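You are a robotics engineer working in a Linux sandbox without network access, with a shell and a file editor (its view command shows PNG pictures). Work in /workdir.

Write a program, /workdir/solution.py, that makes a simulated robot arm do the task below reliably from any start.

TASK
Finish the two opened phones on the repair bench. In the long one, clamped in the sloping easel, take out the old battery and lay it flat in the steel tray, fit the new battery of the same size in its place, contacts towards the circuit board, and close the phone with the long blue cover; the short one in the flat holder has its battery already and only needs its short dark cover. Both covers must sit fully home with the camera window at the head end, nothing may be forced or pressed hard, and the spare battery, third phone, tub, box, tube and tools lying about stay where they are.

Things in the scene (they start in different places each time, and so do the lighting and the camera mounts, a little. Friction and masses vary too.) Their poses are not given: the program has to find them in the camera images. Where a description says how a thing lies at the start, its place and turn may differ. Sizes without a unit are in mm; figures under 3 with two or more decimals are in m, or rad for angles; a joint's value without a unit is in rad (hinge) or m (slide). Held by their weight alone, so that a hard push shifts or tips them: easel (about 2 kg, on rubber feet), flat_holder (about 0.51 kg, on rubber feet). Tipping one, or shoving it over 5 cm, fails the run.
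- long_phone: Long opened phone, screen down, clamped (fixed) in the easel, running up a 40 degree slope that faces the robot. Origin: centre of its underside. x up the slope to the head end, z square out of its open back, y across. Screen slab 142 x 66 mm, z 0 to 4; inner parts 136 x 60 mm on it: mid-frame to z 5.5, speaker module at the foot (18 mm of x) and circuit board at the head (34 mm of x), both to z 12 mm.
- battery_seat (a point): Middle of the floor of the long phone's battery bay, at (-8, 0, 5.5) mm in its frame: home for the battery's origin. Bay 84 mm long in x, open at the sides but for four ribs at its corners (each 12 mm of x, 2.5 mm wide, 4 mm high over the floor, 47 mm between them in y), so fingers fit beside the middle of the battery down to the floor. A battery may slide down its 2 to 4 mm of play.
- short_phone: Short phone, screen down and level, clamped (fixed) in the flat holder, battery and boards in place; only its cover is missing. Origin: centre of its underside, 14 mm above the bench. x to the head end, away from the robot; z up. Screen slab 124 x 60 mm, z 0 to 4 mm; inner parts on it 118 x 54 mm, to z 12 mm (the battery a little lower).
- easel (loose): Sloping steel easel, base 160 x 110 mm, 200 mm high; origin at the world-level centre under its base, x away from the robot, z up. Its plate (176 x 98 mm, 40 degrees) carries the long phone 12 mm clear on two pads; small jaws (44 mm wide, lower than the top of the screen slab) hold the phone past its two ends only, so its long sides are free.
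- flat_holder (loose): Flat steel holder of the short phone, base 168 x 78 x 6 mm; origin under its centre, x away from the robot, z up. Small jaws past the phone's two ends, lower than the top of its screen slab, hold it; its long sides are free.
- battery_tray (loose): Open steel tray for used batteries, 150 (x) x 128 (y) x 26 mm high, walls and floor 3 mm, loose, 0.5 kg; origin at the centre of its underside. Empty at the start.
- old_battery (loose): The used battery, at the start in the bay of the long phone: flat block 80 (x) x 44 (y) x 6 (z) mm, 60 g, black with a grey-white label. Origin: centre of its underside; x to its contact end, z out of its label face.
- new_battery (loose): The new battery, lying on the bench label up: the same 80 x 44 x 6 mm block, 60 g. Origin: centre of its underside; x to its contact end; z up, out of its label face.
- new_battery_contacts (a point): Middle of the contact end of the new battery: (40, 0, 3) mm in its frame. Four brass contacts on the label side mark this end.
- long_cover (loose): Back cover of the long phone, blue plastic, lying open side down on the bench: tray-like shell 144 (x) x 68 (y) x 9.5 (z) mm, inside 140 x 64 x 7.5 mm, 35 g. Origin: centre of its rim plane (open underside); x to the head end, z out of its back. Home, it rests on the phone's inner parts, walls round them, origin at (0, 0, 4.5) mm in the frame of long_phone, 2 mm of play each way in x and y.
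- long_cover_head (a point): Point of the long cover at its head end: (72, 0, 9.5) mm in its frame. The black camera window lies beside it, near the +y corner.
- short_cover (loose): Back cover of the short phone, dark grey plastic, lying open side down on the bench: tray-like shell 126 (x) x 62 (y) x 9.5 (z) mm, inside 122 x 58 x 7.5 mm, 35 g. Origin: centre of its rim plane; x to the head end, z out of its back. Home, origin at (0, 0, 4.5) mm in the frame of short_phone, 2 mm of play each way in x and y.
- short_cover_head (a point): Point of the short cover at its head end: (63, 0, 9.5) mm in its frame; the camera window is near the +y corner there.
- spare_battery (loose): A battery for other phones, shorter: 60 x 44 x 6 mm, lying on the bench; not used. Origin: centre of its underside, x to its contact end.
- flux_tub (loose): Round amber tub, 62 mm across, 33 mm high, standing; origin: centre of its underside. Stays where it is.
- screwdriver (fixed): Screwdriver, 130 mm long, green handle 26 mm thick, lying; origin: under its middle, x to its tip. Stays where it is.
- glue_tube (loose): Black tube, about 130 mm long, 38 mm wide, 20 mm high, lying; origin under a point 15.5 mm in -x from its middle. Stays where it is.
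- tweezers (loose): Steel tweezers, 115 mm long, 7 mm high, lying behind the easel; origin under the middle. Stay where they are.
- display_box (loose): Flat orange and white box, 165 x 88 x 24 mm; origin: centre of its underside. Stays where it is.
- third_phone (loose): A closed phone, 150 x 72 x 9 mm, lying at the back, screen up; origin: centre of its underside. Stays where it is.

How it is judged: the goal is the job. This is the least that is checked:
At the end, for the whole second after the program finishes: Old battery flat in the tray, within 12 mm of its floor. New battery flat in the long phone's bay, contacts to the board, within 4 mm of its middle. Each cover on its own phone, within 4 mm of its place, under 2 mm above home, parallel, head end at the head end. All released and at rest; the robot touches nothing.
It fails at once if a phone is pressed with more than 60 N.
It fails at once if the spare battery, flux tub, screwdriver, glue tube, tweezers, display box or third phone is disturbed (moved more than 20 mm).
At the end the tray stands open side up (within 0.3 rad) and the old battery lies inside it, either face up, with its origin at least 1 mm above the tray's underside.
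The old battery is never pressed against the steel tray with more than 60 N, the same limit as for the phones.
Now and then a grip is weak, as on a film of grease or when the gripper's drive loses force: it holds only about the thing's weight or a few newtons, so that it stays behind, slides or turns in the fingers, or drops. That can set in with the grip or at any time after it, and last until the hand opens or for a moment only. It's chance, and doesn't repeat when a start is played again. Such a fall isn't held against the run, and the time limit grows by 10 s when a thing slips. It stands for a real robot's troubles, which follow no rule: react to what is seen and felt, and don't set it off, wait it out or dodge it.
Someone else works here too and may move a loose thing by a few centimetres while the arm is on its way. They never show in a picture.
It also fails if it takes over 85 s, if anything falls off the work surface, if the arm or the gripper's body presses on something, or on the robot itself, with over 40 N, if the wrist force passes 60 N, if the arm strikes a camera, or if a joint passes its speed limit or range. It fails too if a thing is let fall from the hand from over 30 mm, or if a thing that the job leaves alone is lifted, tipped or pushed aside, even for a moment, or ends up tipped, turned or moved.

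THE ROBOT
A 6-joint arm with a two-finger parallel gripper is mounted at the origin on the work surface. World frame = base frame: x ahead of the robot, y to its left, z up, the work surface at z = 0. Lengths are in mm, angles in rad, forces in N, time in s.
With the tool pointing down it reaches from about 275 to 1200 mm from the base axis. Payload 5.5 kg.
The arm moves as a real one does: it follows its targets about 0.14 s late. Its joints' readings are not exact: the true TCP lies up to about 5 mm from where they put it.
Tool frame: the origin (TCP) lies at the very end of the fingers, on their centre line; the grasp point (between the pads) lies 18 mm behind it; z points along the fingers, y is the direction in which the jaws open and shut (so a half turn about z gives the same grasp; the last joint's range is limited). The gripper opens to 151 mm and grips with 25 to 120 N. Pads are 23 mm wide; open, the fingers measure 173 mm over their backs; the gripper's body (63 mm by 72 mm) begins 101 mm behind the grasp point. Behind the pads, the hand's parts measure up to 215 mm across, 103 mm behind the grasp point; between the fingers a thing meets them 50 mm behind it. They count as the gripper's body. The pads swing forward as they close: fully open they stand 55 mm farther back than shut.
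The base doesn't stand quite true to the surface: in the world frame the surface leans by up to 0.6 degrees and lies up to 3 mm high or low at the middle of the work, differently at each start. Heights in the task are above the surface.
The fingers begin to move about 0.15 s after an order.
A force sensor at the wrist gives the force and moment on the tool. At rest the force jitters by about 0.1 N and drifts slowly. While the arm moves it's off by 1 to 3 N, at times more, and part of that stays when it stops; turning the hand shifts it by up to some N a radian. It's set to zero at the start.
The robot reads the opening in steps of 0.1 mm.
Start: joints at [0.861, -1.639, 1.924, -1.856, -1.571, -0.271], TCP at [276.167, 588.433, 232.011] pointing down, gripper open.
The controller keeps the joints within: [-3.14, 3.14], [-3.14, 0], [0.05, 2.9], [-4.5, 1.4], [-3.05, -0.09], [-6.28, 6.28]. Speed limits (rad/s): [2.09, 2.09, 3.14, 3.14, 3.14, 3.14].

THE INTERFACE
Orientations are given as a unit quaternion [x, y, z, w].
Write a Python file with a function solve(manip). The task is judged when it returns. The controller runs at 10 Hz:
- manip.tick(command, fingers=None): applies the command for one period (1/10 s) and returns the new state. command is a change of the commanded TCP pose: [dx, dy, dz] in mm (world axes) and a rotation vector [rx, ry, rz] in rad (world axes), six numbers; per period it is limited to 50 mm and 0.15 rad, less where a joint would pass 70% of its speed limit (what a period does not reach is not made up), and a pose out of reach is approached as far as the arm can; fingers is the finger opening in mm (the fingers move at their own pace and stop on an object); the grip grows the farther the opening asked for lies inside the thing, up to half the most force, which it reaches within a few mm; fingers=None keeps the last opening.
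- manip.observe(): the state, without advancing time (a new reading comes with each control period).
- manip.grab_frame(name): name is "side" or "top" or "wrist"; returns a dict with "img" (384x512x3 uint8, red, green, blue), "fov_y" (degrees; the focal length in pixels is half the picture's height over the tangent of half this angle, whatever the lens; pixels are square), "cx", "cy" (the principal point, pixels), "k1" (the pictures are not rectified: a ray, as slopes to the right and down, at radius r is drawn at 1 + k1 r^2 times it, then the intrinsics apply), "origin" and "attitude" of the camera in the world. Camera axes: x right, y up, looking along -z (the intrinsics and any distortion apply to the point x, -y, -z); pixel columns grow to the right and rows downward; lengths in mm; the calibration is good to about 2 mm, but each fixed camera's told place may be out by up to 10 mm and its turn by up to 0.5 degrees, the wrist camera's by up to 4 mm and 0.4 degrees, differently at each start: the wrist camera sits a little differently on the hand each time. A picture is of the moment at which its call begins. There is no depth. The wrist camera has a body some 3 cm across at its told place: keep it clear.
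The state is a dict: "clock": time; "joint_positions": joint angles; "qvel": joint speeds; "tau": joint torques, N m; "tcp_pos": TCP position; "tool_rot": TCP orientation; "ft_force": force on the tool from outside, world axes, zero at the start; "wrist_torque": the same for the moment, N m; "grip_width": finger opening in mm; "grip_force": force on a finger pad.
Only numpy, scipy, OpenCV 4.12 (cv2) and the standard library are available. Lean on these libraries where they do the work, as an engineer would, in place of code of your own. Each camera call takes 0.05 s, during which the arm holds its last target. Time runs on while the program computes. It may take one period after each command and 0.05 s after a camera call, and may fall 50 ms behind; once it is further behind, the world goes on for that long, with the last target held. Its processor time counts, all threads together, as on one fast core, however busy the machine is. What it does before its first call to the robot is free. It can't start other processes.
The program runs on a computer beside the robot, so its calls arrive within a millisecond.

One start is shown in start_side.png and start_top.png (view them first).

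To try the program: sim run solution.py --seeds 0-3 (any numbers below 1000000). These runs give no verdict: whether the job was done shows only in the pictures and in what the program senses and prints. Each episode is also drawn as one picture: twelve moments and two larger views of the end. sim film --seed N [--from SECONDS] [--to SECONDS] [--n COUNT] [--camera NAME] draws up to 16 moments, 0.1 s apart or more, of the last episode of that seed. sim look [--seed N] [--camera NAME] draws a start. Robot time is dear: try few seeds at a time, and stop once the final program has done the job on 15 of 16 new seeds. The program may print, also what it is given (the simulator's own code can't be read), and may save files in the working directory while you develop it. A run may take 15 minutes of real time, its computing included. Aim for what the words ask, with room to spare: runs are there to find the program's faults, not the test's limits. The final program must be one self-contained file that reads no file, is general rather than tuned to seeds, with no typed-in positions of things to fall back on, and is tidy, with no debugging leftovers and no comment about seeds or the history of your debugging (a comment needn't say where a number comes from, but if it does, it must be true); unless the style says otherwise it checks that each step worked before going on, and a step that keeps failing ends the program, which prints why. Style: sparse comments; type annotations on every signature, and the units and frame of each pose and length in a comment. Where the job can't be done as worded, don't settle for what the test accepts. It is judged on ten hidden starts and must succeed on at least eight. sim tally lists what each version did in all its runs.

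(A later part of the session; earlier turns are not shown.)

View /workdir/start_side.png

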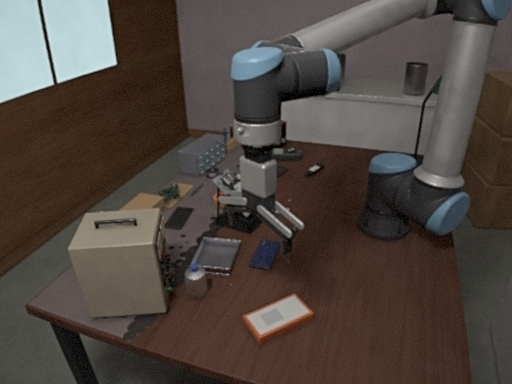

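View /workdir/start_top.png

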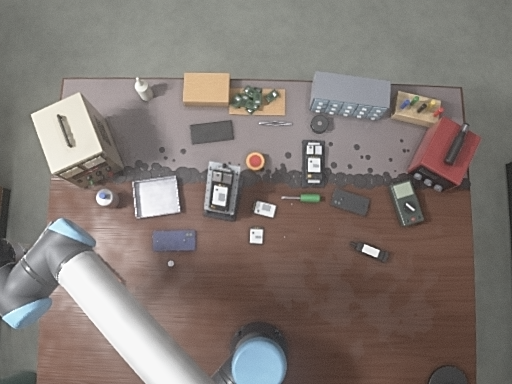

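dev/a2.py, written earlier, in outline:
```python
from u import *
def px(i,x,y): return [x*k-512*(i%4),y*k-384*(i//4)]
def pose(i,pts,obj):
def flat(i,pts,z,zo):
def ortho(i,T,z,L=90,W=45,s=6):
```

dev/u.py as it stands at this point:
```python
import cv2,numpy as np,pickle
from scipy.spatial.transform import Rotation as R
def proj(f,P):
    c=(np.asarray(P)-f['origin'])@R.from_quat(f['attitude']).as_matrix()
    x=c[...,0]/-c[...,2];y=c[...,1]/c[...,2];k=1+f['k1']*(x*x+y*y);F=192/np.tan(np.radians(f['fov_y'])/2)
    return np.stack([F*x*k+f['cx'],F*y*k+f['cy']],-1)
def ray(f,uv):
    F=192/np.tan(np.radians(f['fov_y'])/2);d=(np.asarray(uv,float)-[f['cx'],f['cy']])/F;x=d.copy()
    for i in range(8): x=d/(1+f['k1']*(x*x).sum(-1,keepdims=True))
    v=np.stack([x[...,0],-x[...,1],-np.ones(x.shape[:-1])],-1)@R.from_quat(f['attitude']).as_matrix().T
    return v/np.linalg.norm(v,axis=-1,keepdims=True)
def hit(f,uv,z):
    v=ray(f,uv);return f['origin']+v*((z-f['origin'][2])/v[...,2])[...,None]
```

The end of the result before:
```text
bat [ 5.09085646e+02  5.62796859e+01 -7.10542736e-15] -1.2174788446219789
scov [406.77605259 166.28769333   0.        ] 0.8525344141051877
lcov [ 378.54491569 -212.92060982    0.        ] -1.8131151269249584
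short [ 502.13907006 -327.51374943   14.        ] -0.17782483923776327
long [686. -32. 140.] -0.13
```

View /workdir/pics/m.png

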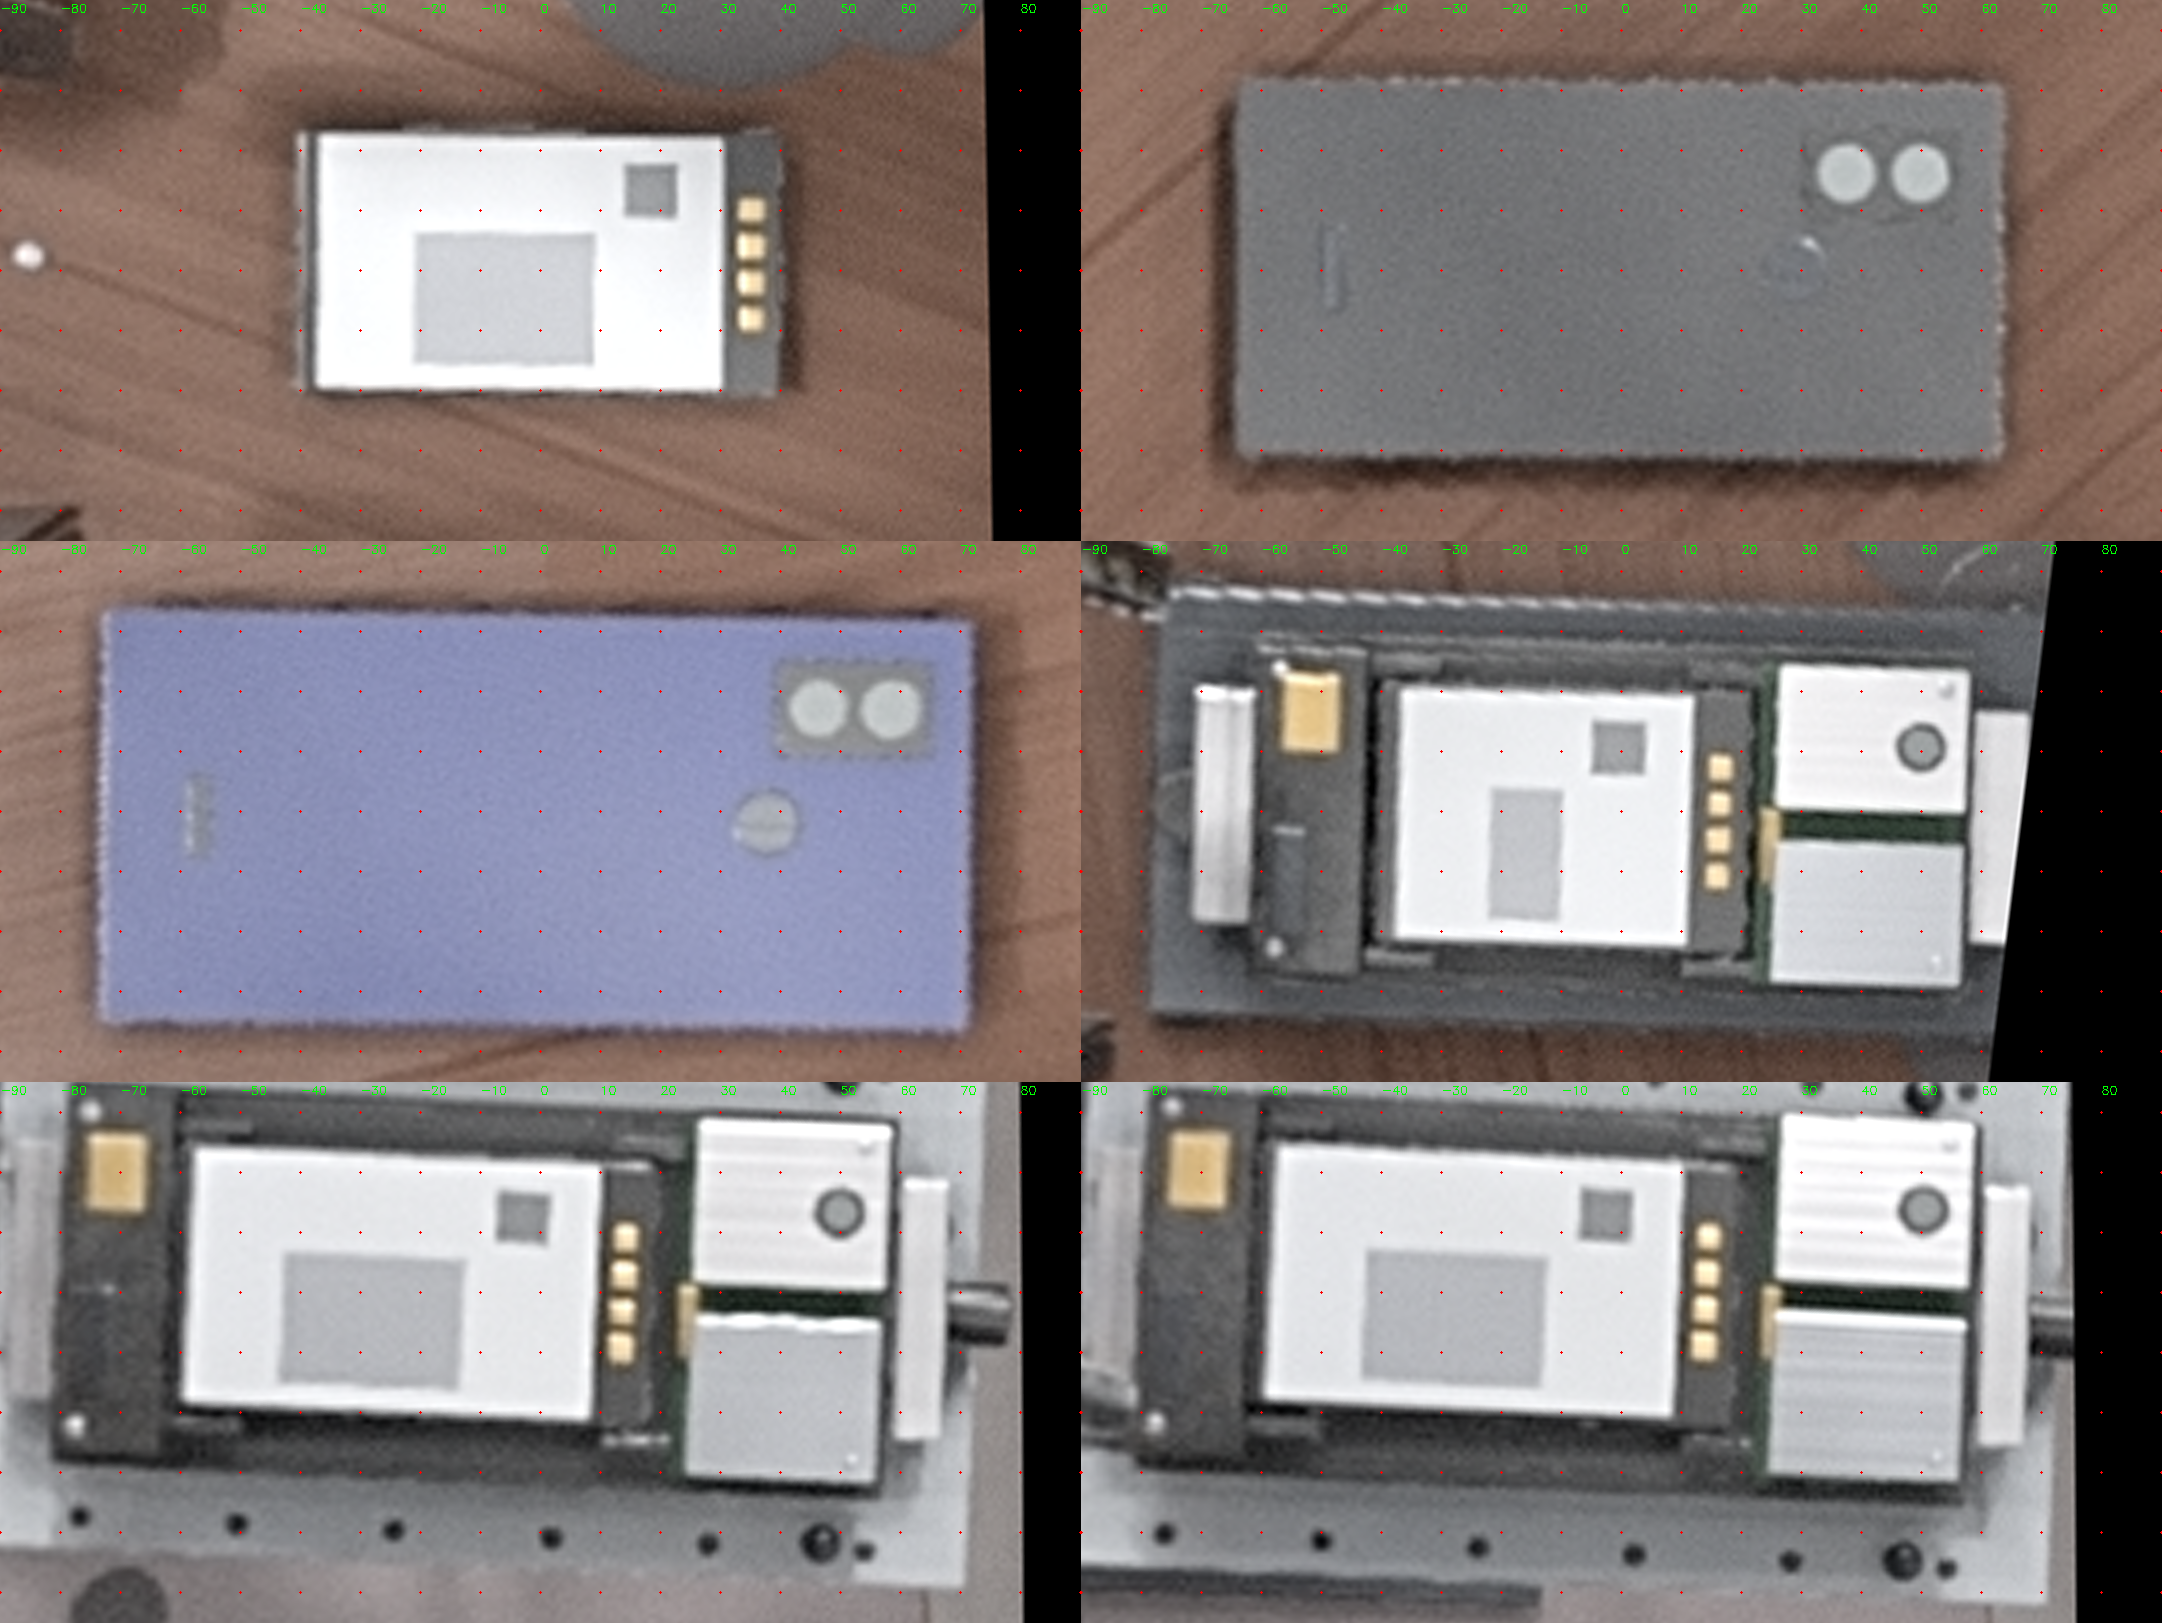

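```bash
cd /workdir; cat > dev/a3.py <<'E'
# bundle adjustment of the feature geometry
from a2 import *
from scipy.optimize import least_squares
import sys
T0=pickle.load(open('data/T0.pkl','rb'))
def rect(x0,x1,y0,y1,z,sg,n=None,sides='xXyY'):
    P=[];N=[]
    for s in sides:
        t=np.linspace(.15,.85,n or 8)
        if s in 'xX': P+=[[x0 if s=='x' else x1,y0+(y1-y0)*a,z] for a in t];N+=[[-1 if s=='x' else 1,0,0]]*len(t)
        else: P+=[[x0+(x1-x0)*a,y0 if s=='y' else y1,z] for a in t];N+=[[0,-1 if s=='y' else 1,0]]*len(t)
    return np.c_[P,np.array(N)*(sg or 1),[abs(sg)]*len(P)]
def disc(x,y,r,z,sg,n=8):
    a=np.arange(n)*2*np.pi/n;N=np.c_[np.cos(a),np.sin(a),0*a]
    return np.c_[N*r+[x,y,z],N*sg,np.ones(n)]
D=dict(lx0=-36.5,lx1=31.3,ly=21,tx0=-20.5,tx1=9.5,ty0=-16,ty1=6,qx=19,qy=13,qr=4.5,cx=35.5,
 d1=13.5,d2=26,dy=15,dr=4.9,
 s0=32,s1=1,sy0=2.5,sy1=1,sz=12,g0=4,g1=14,gy0=6,gy1=19,gz=12,ex=9,eyL=14,eyS=13,er=4.2,j0=3.5,j1=12,jz=3.5,jy=22,J0=3.5,J1=11,Jy=20,
 hx=-65,hp=26,hy=41,hz=-12,sb=-8,sbz=11.5,sbl=9,bias=0.)
def bat(d,dx=0,z=6,sh=0):
    L=[rect(d['lx0']+sh,d['lx1']-sh,-d['ly'],d['ly'],z,1,12),rect(d['tx0']+sh,d['tx1']-sh,d['ty0'],d['ty1'],z,-1,5),rect(d['qx']-sh-d['qr'],d['qx']-sh+d['qr'],d['qy']-d['qr'],d['qy']+d['qr'],z,-1,2)]
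    L+=[rect(d['cx']-sh-2,d['cx']-sh+2,y-1,y+1,z,1,1,'xX') for y in(-9,-3,3,9)]
    L=np.vstack(L);L[:,0]+=dx;return L
def cover(d,l,w): return np.vstack([rect(-l,l,-w,w,9.5,0,16),disc(l-d['d1'],w-d['dy'],d['dr'],9.5,1),disc(l-d['d2'],w-d['dy'],d['dr'],9.5,1)])
def phone(d,l,w,long):
    L=[rect(l-d['s0'],l-d['s1'],d['sy0'],w-d['sy1'],d['sz'],1),rect(l-d['s0'],l-d['s1'],-w+d['sy1'],-d['sy0'],d['sz'],1),
      rect(-l+d['g0'],-l+d['g1'],w-d['gy1'],w-d['gy0'],d['gz'],1,3),disc(l-d['ex'],d['eyL' if long else 'eyS'],d['er'],12,-1)]
    if long:
        L+=[disc(d['hx']+k*d['hp'],s*d['hy'],1.8,d['hz'],-1,4) for k in range(6) for s in(1,-1)]
        L+=[rect(l+d['j0'],l+d['j1'],-22,22,d['jz'],1,6,'x')]
    else:
        L+=[rect(l+d['J0'],l+d['J1'],-d['Jy'],d['Jy'],d['jz'],1,4,'XyY'),rect(-l-d['J1'],-l-d['J0'],-d['Jy'],d['Jy'],d['jz'],1,4,'xXyY'),bat(d,d['sb'],d['sbz'],d['sbl'])]
    return np.vstack(L)
def models(d): return dict(bat=bat(d),scov=cover(d,63,31),lcov=cover(d,72,34),short=phone(d,59,27,0),long=phone(d,68,30,1),old=bat(d))
def dT(v): T=np.eye(4);T[:3,:3]=R.from_rotvec(v[3:]).as_matrix();T[:3,3]=v[:3];return T
def find(im,uv,n,sg,r):
    s=np.arange(-r-2,r+2.01,.5);t=np.c_[-n[:,1],n[:,0]]
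    pr=sum(cv2.remap(im,(uv[:,None]+s[None,:,None]*n[:,None]+k*t[:,None]).astype(np.float32),None,cv2.INTER_CUBIC) for k in(-1,0,1))/3
    p=np.where(sg[:,None]>0,-pr.mean(2),np.linalg.norm(pr-pr[:,:2].mean(1,keepdims=True),axis=2)/1.7)
    g=p[:,2:]-p[:,:-2];s=s[1:-1];w=g*np.exp(-.5*(s/r)**2);w[:,1:-1]*=(g[:,1:-1]>=g[:,2:])&(g[:,1:-1]>=g[:,:-2]);i=w[:,1:-1].argmax(1)+1;a=np.arange(len(i))
    l,c,h=g[a,i-1],g[a,i],g[a,i+1];return s[i]+.25*(l-h)/np.minimum(l-2*c+h,-1e-6),w[a,i]
obs=[(t,f,s) for t,f,s in o if t!='touch'];obs+=[('old',f,s) for t,f,s in obs if t=='long']
T0['long']=T0['long']@dT([-11,8,-2,0,0,-.03]);T0['old']=T0['long']@dT([-10,0,5.5,0,0,0]);T0['short']=T0['short']@dT([-2,-2,0,0,0,-.02])
names=list(T0);keys=list(D)
def cam(f,s,v):
    Rt=R.from_quat(s['tool_rot']);g=dict(f);g['origin']=f['origin']+Rt.apply(v[:3]);g['attitude']=(R.from_quat(f['attitude'])*R.from_rotvec(v[3:6])).as_quat();return g
def unpack(x):
    return x[:6],{n:T0[n]@dT(x[6+6*i:12+6*i]) for i,n in enumerate(names)},dict(zip(keys,x[42:42+len(keys)])),x[42+len(keys):].reshape(-1,6)
idx=[i if t!='old' else i-6 for i,(t,f,s) in enumerate(obs)]
x=np.r_[np.zeros(42),[D[k] for k in keys],np.zeros(6*20)];x0=x.copy()
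sig=np.r_[4,4,4,.007,.007,.007,np.tile([30,30,30,.02,.02,.2],6),[1.5]*len(keys),np.tile([.25,.25,.25,.0005,.0005,.0005],20)]
def pts(x):
    c,T,d,e=unpack(x);M=models(d);out=[]
    for k,(t,f,s) in zip(idx,obs):
        g=cam(f,s,c+e[k]);m=M[t];P=m[:,:3]@T[t][:3,:3].T+T[t][:3,3];out.append((g,P,m,T[t]))
    return out,d
ims=[cv2.GaussianBlur(f['img'].astype(np.float32),(0,0),.6) for t,f,s in obs]
for it,r in enumerate((7,6,5,4,3,2,2,1.5)):
    E=[]
    for (g,P,m,T),im in zip(pts(x)[0],ims):
        uv=proj(g,P);tt=proj(g,P+np.cross([0,0,1],m[:,3:6])@T[:3,:3].T)-uv;tt/=np.linalg.norm(tt,axis=1)[:,None];n=np.c_[-tt[:,1],tt[:,0]]
        n*=np.sign(((proj(g,P+m[:,3:6]@T[:3,:3].T)-uv)*n).sum(1))[:,None]
        off,st=find(im,uv,n,m[:,6],r);ok=(st>4)&(uv[:,1]>4)&(uv[:,1]<195);E.append((uv+off[:,None]*n,n,ok))
    free=np.ones(len(x),bool)
    if it<3: free[42:42+len(keys)]=False
    def res(y,raw=False):
        z=x.copy();z[free]=y;p,d=pts(z);rr=[(((proj(g,P)-q)*n).sum(1)+d['bias']*m[:,6])[ok] for (g,P,m,T),(q,n,ok) in zip(p,E)]
        if raw:return rr
        e=np.concatenate(rr)/(r*.15);return np.r_[np.sign(e)*np.sqrt(np.log1p(e*e)),(z-x0)/sig]
    x[free]=least_squares(res,x[free],x_scale=sig[free],max_nfev=6).x
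    print(r,[(t,round(float(np.median(abs(a))),2)) for (t,_,_),a in zip(obs,res(x[free],True))][::2])
c,T,d,e=unpack(x);print(c.round(4));print({k:round(float(v),2) for k,v in d.items()})
for n in T: print(n,T[n][:3,3].round(1),R.from_matrix(T[n][:3,:3]).as_euler('ZYX').round(3))
print(np.linalg.inv(T['long'])@T['old'][:,3])
I=[]
for n,z in(('bat',6),('scov',9.5),('lcov',9.5),('short',12),('long',12),('long',-12)):
    A=[]
    for k,(t,f,s) in zip(idx,obs):
        if t==n: o[0]=(t,cam(f,s,c+e[k]),s);A.append(ortho(0,T[n],z,W=55))
    I.append(grid(np.median(A,0).astype(np.uint8),W=55))
cv2.imwrite('pics/m.png',np.vstack([np.hstack(I[k:k+2]) for k in (0,2,4)]))
pickle.dump((c,T,d),open('data/ba.pkl','wb'))
E
time OMP_NUM_THREADS=1 python3 dev/a3.py
```

View /workdir/pics/m.png

```text
7 [('scov', 0.19), ('scov', 0.29), ('bat', 0.28), ('bat', 0.21), ('lcov', 0.19), ('short', 0.34), ('short', 0.39), ('long', 0.54), ('long', 0.54), ('long', 0.53), ('old', 0.24), ('old', 0.3), ('old', 0.25)]
6 [('scov', 0.24), ('scov', 0.25), ('bat', 0.28), ('bat', 0.21), ('lcov', 0.17), ('short', 0.3), ('short', 0.36), ('long', 0.54), ('long', 0.54), ('long', 0.55), ('old', 0.21), ('old', 0.29), ('old', 0.22)]
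5 [('scov', 0.23), ('scov', 0.25), ('bat', 0.26), ('bat', 0.2), ('lcov', 0.17), ('short', 0.29), ('short', 0.39), ('long', 0.51), ('long', 0.56), ('long', 0.62), ('old', 0.18), ('old', 0.22), ('old', 0.2)]
4 [('scov', 0.19), ('scov', 0.15), ('bat', 0.12), ('bat', 0.11), ('lcov', 0.16), ('short', 0.11), ('short', 0.14), ('long', 0.14), ('long', 0.13), ('long', 0.18), ('old', 0.13), ('old', 0.1), ('old', 0.11)]
3 [('scov', 0.18), ('scov', 0.15), ('bat', 0.12), ('bat', 0.11), ('lcov', 0.15), ('short', 0.11), ('short', 0.15), ('long', 0.11), ('long', 0.12), ('long', 0.15), ('old', 0.14), ('old', 0.11), ('old', 0.1)]
2 [('scov', 0.17), ('scov', 0.13), ('bat', 0.11), ('bat', 0.1), ('lcov', 0.15), ('short', 0.1), ('short', 0.13), ('long', 0.11), ('long', 0.12), ('long', 0.14), ('old', 0.13), ('old', 0.09), ('old', 0.09)]
2 [('scov', 0.16), ('scov', 0.13), ('bat', 0.11), ('bat', 0.11), ('lcov', 0.15), ('short', 0.1), ('short', 0.14), ('long', 0.11), ('long', 0.13), ('long', 0.15), ('old', 0.13), ('old', 0.09), ('old', 0.1)]
1.5 [('scov', 0.17), ('scov', 0.14), ('bat', 0.11), ('bat', 0.11), ('lcov', 0.13), ('short', 0.1), ('short', 0.13), ('long', 0.11), ('long', 0.13), ('long', 0.14), ('old', 0.13), ('old', 0.09), ('old', 0.08)]
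[ 2.9195e+00 -2.2404e+00  4.6750e-01  5.0000e-04 -8.1000e-03  2.2000e-03]
{'lx0': -36.06, 'lx1': 30.79, 'ly': 20.98, 'tx0': -20.66, 'tx1': 9.49, 'ty0': -17.3, 'ty1': 4.78, 'qx': 18.52, 'qy': 11.9, 'qr': 4.49, 'cx': 35.47, 'd1': 13.64, 'd2': 25.56, 'dy': 15.07, 'dr': 4.49, 's0': 31.99, 's1': 0.53, 'sy0': 2.51, 'sy1': 0.57, 'sz': 11.2, 'g0': 4.22, 'g1': 13.19, 'gy0': 7.7, 'gy1': 19.92, 'gz': 11.46, 'ex': 8.23, 'eyL': 14.81, 'eyS': 13.44, 'er': 4.27, 'j0': 3.62, 'j1': 12.0, 'jz': 2.47, 'jy': 22.0, 'J0': 3.23, 'J1': 12.59, 'Jy': 20.04, 'hx': -70.27, 'hp': 27.99, 'hy': 43.03, 'hz': -12.36, 'sb': -8.76, 'sbz': 10.38, 'sbl': 9.13, 'bias': 0.16}
bat [511.9  54.6   1.3] [-1.222  0.025 -0.003]
scov [403.5 168.    3.8] [ 0.853 -0.03   0.003]
lcov [ 380.5 -211.1    2.4] [-1.82e+00  1.00e-03  1.10e-02]
short [ 503.3 -328.8   15.1] [-0.202  0.016  0.012]
long [678.9 -20.4 137.7] [-0.181 -0.692  0.002]
old [667.6 -18.2 135. ] [-0.183 -0.693  0.023]
[-10.66775622   0.07979728   5.23422937   1.        ]

real	0m29.122s
user	0m28.746s
sys	0m0.536s
```

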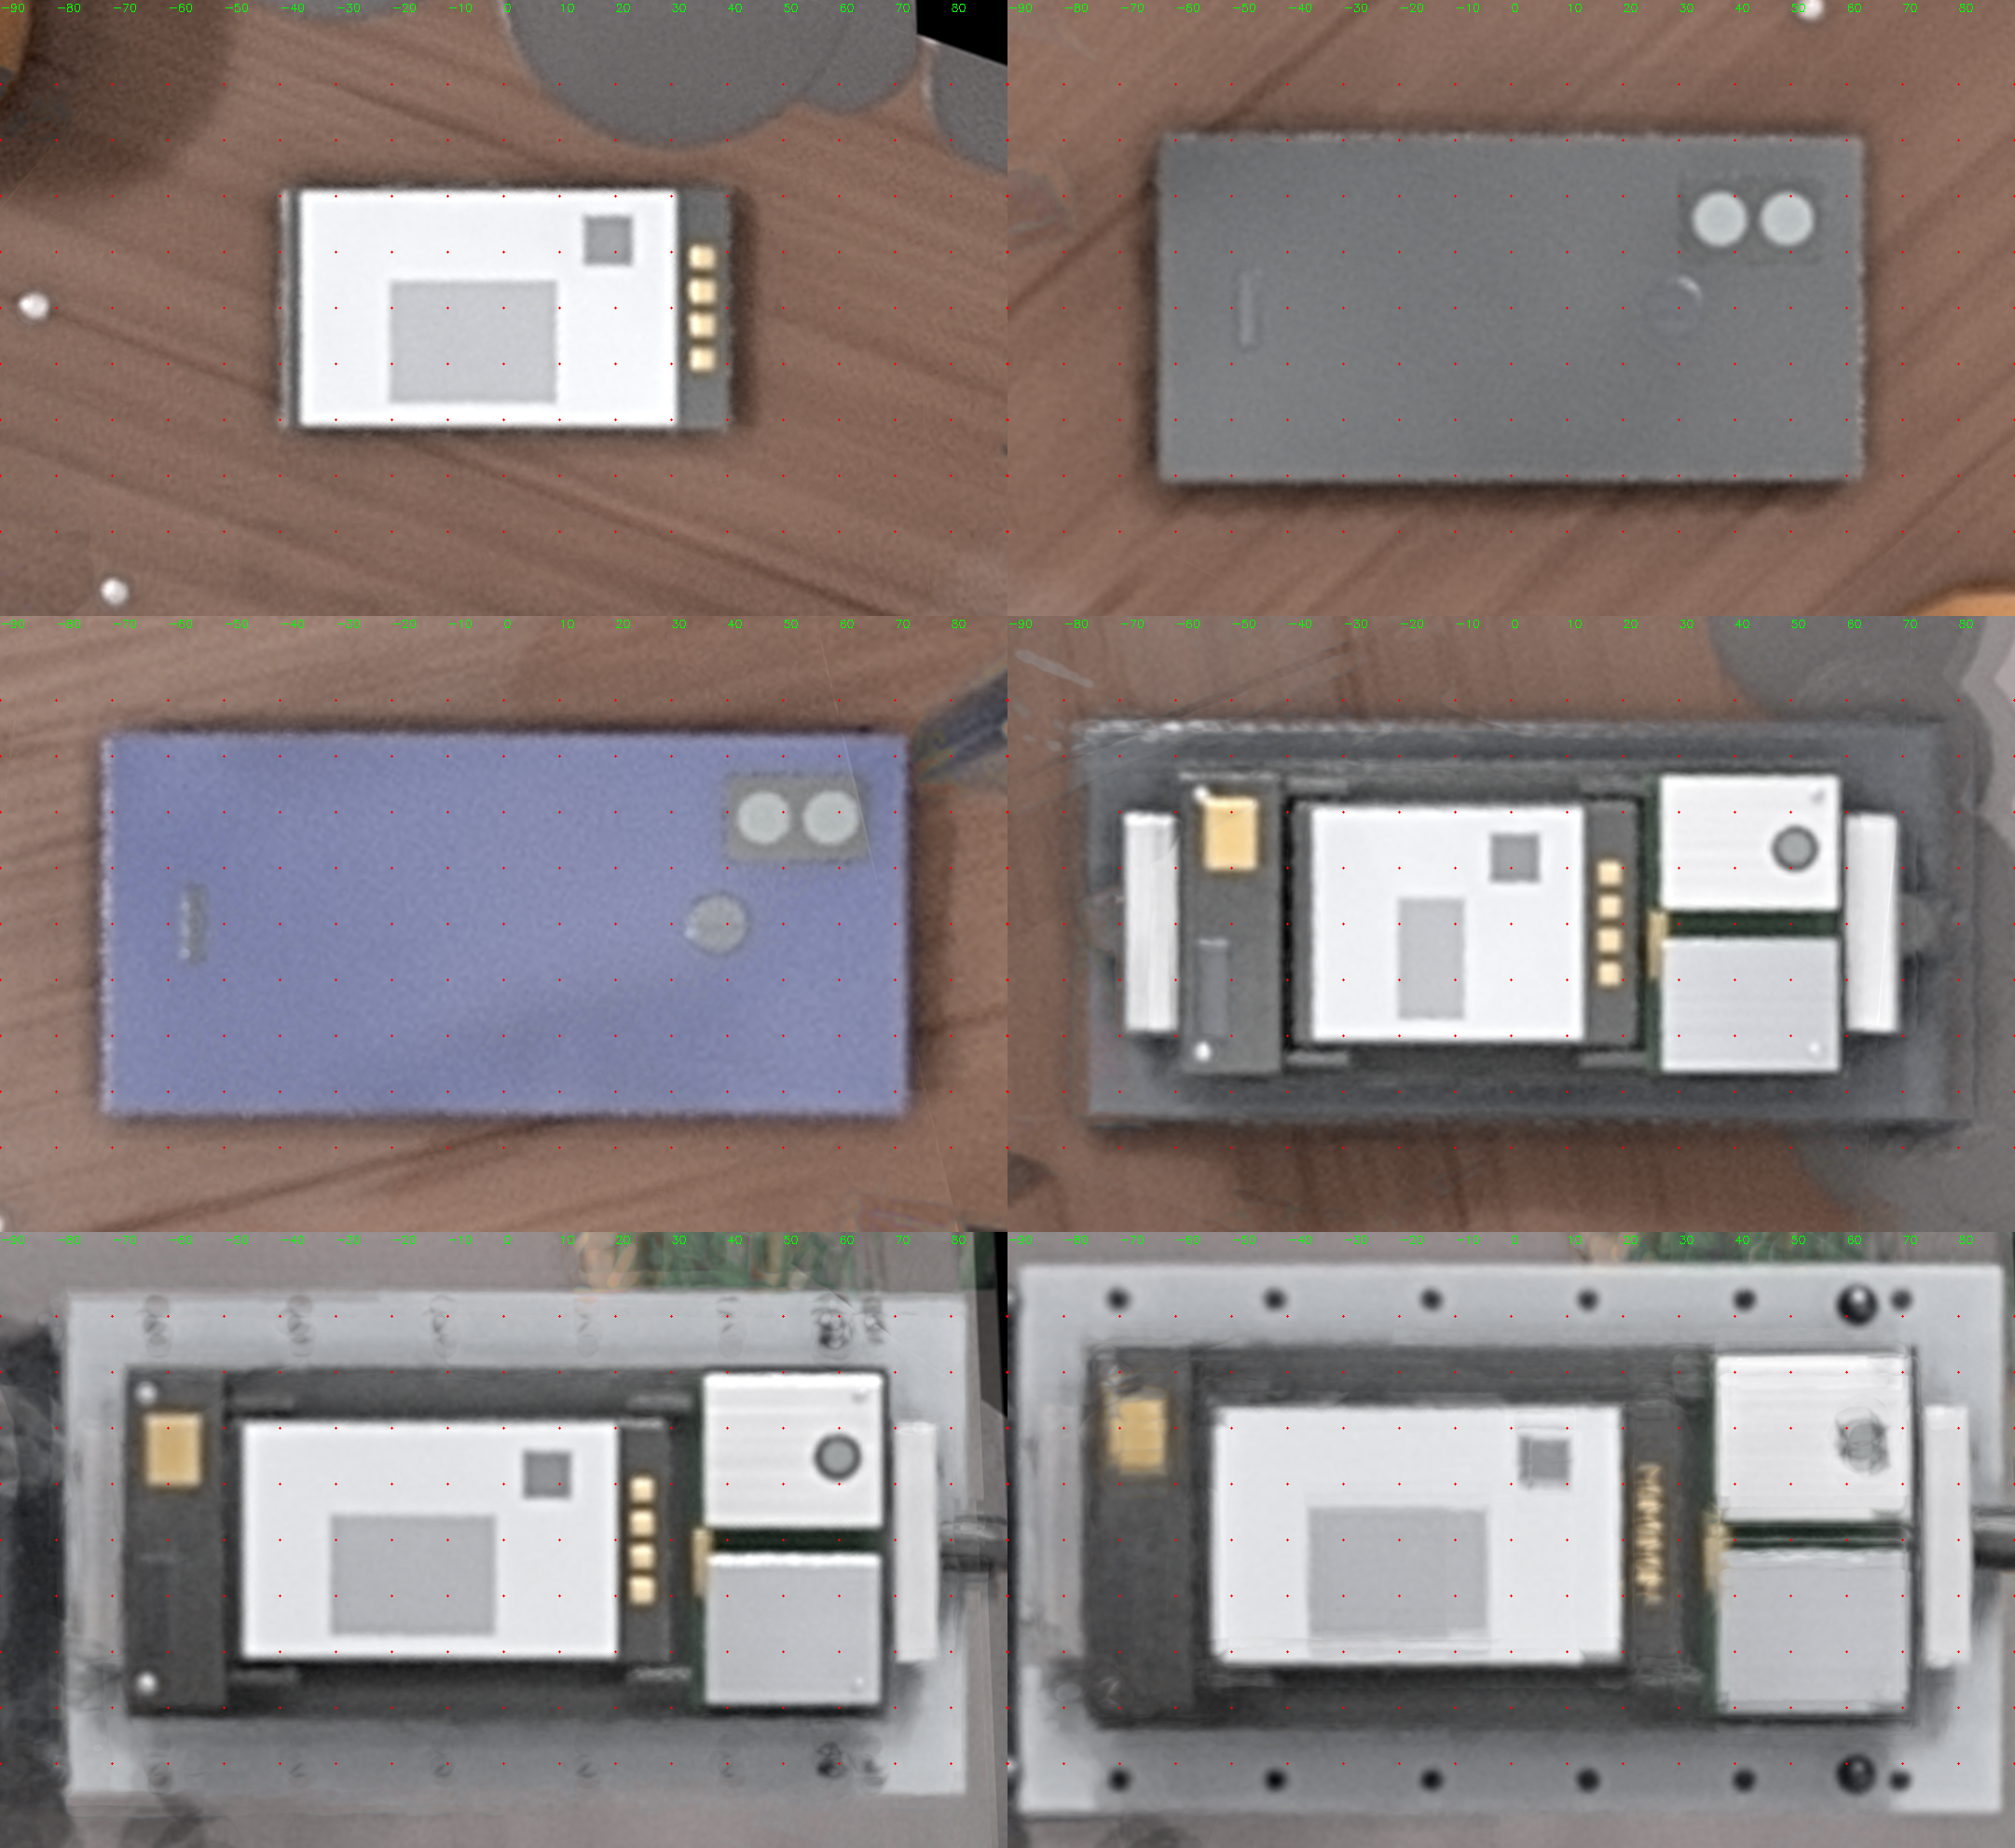

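```bash
cd /workdir; cat > dev/a4.py <<'E'
from u import *
o=pickle.load(open('data/s1.pkl','rb'));c,T,d=pickle.load(open('data/ba.pkl','rb'))
DH=[(180.7,0,np.pi/2),(0,-612.7,0),(0,-571.55,0),(174.15,0,np.pi/2),(119.85,0,-np.pi/2),(116.55,0,0)]
for t,f,s in o[::4]:
    A=np.diag([-1.,-1,1,1])
    for q,(dd,a,al) in zip(s['joint_positions'],DH):
        B=np.eye(4);B[:3,:3]=R.from_euler('ZX',[q,al]).as_matrix();B[:3,3]=[a*np.cos(q),a*np.sin(q),dd];A=A@B
    print((np.linalg.inv(A)@np.r_[s['tcp_pos'],1]).round(2))
I=[]
for f,s in [o[-4][1:],o[-3][1:],o[-2][1:],o[-1][1:]]:
    Rt=R.from_quat(s['tool_rot']);g=dict(f);g['origin']=f['origin']+Rt.apply(c[:3]);g['attitude']=(R.from_quat(f['attitude'])*R.from_rotvec(c[3:6])).as_quat()
    w=s['grip_width']/2;sw=80-np.sqrt(6400-w*w);im=f['img'][...,::-1].copy()
    H=[np.array([(32,40,-119),(32,-40,-119),(0,40,-119),(0,-40,-119),(32,40,-190),(32,-40,-190)])]
    for sg in(1,-1):
        H+=[np.array([(12,w,-sw),(-12,w,-sw),(12,w+8,-sw),(-12,w,-sw-45),(12,w+16,-sw-45)])*[1,sg,1],
            np.array([(21,w+10,-sw-48),(21,w+32,-sw-48),(-18,w+32,-sw-48),(0,w,-sw-40),(0,2,-125),(24,38,-135),(-20,40,-130)])*[1,sg,1]]
    im=cv2.resize(im,None,fx=2,fy=2)
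    for h in H: cv2.polylines(im,[cv2.convexHull((2*proj(g,Rt.apply(h)+s['tcp_pos'])).astype(np.int32))],True,(0,255,0))
    I.append(im)
cv2.imwrite('pics/m.png',np.vstack([np.hstack(I[:2]),np.hstack(I[2:])]))
E
python3 dev/a4.py
```

View /workdir/pics/m.png

```text
[-3.200e-01 -2.300e-01  2.823e+02  1.000e+00]
[3.6000e-01 2.0000e-02 2.8227e+02 1.0000e+00]
[ -0.36   0.36 282.4    1.  ]
[-3.0000e-02  3.1000e-01  2.8227e+02  1.0000e+00]
[-2.1000e-01 -1.9000e-01  2.8214e+02  1.0000e+00]
[-2.000e-02  4.300e-01  2.823e+02  1.000e+00]
[-1.0000e-02  4.1000e-01  2.8228e+02  1.0000e+00]
```

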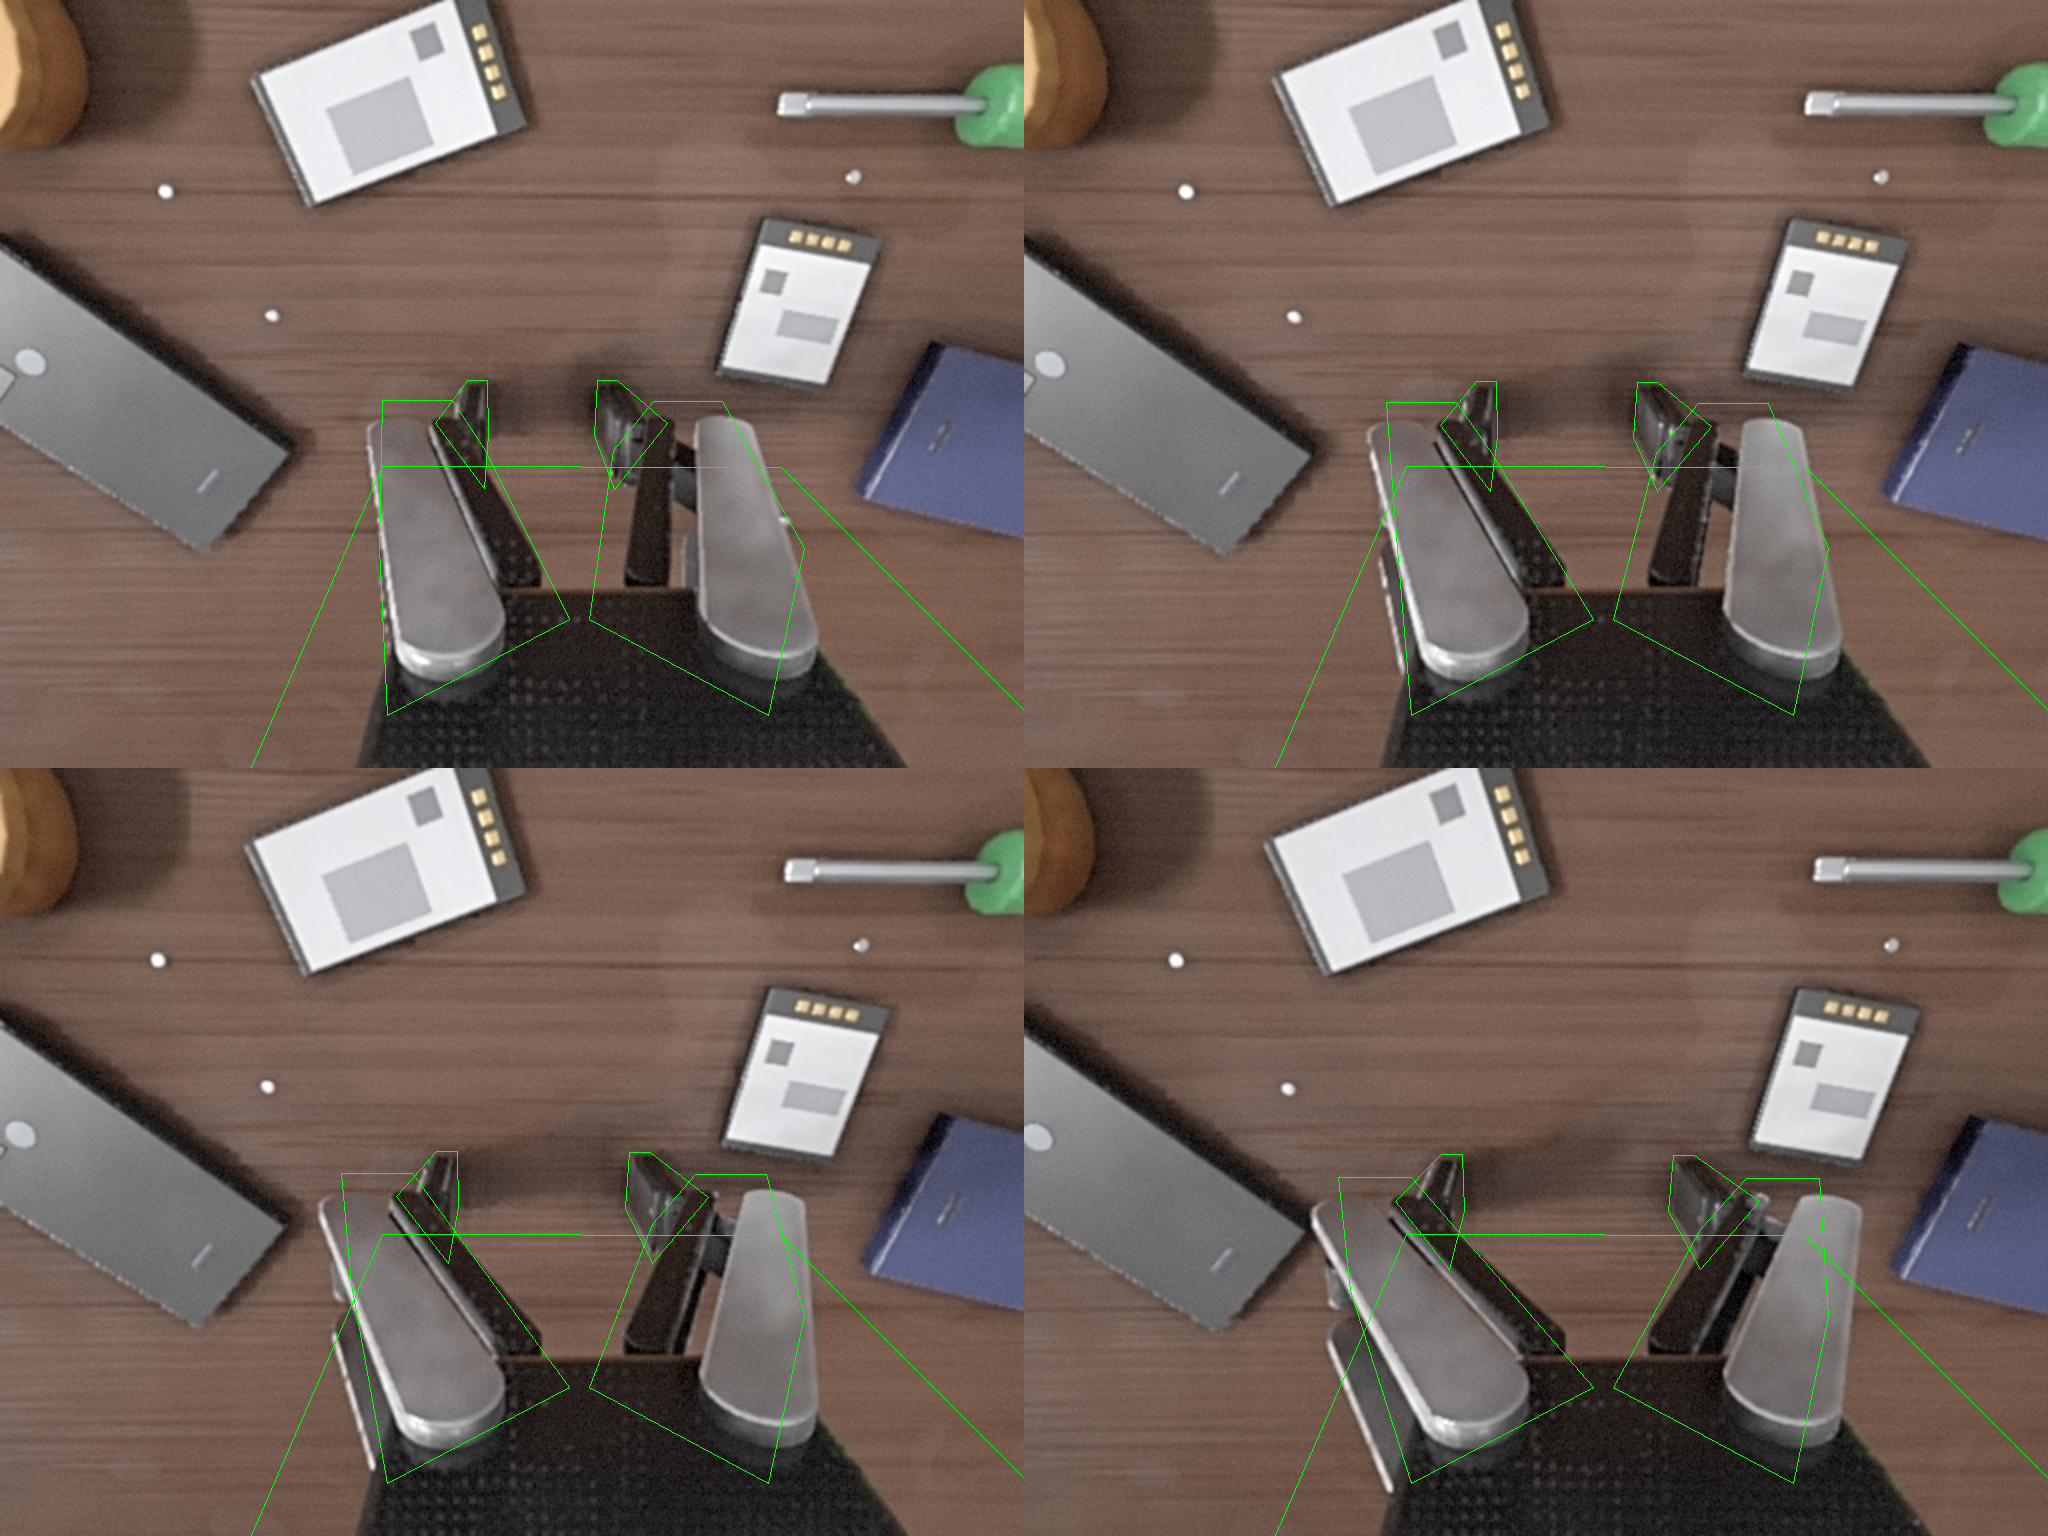

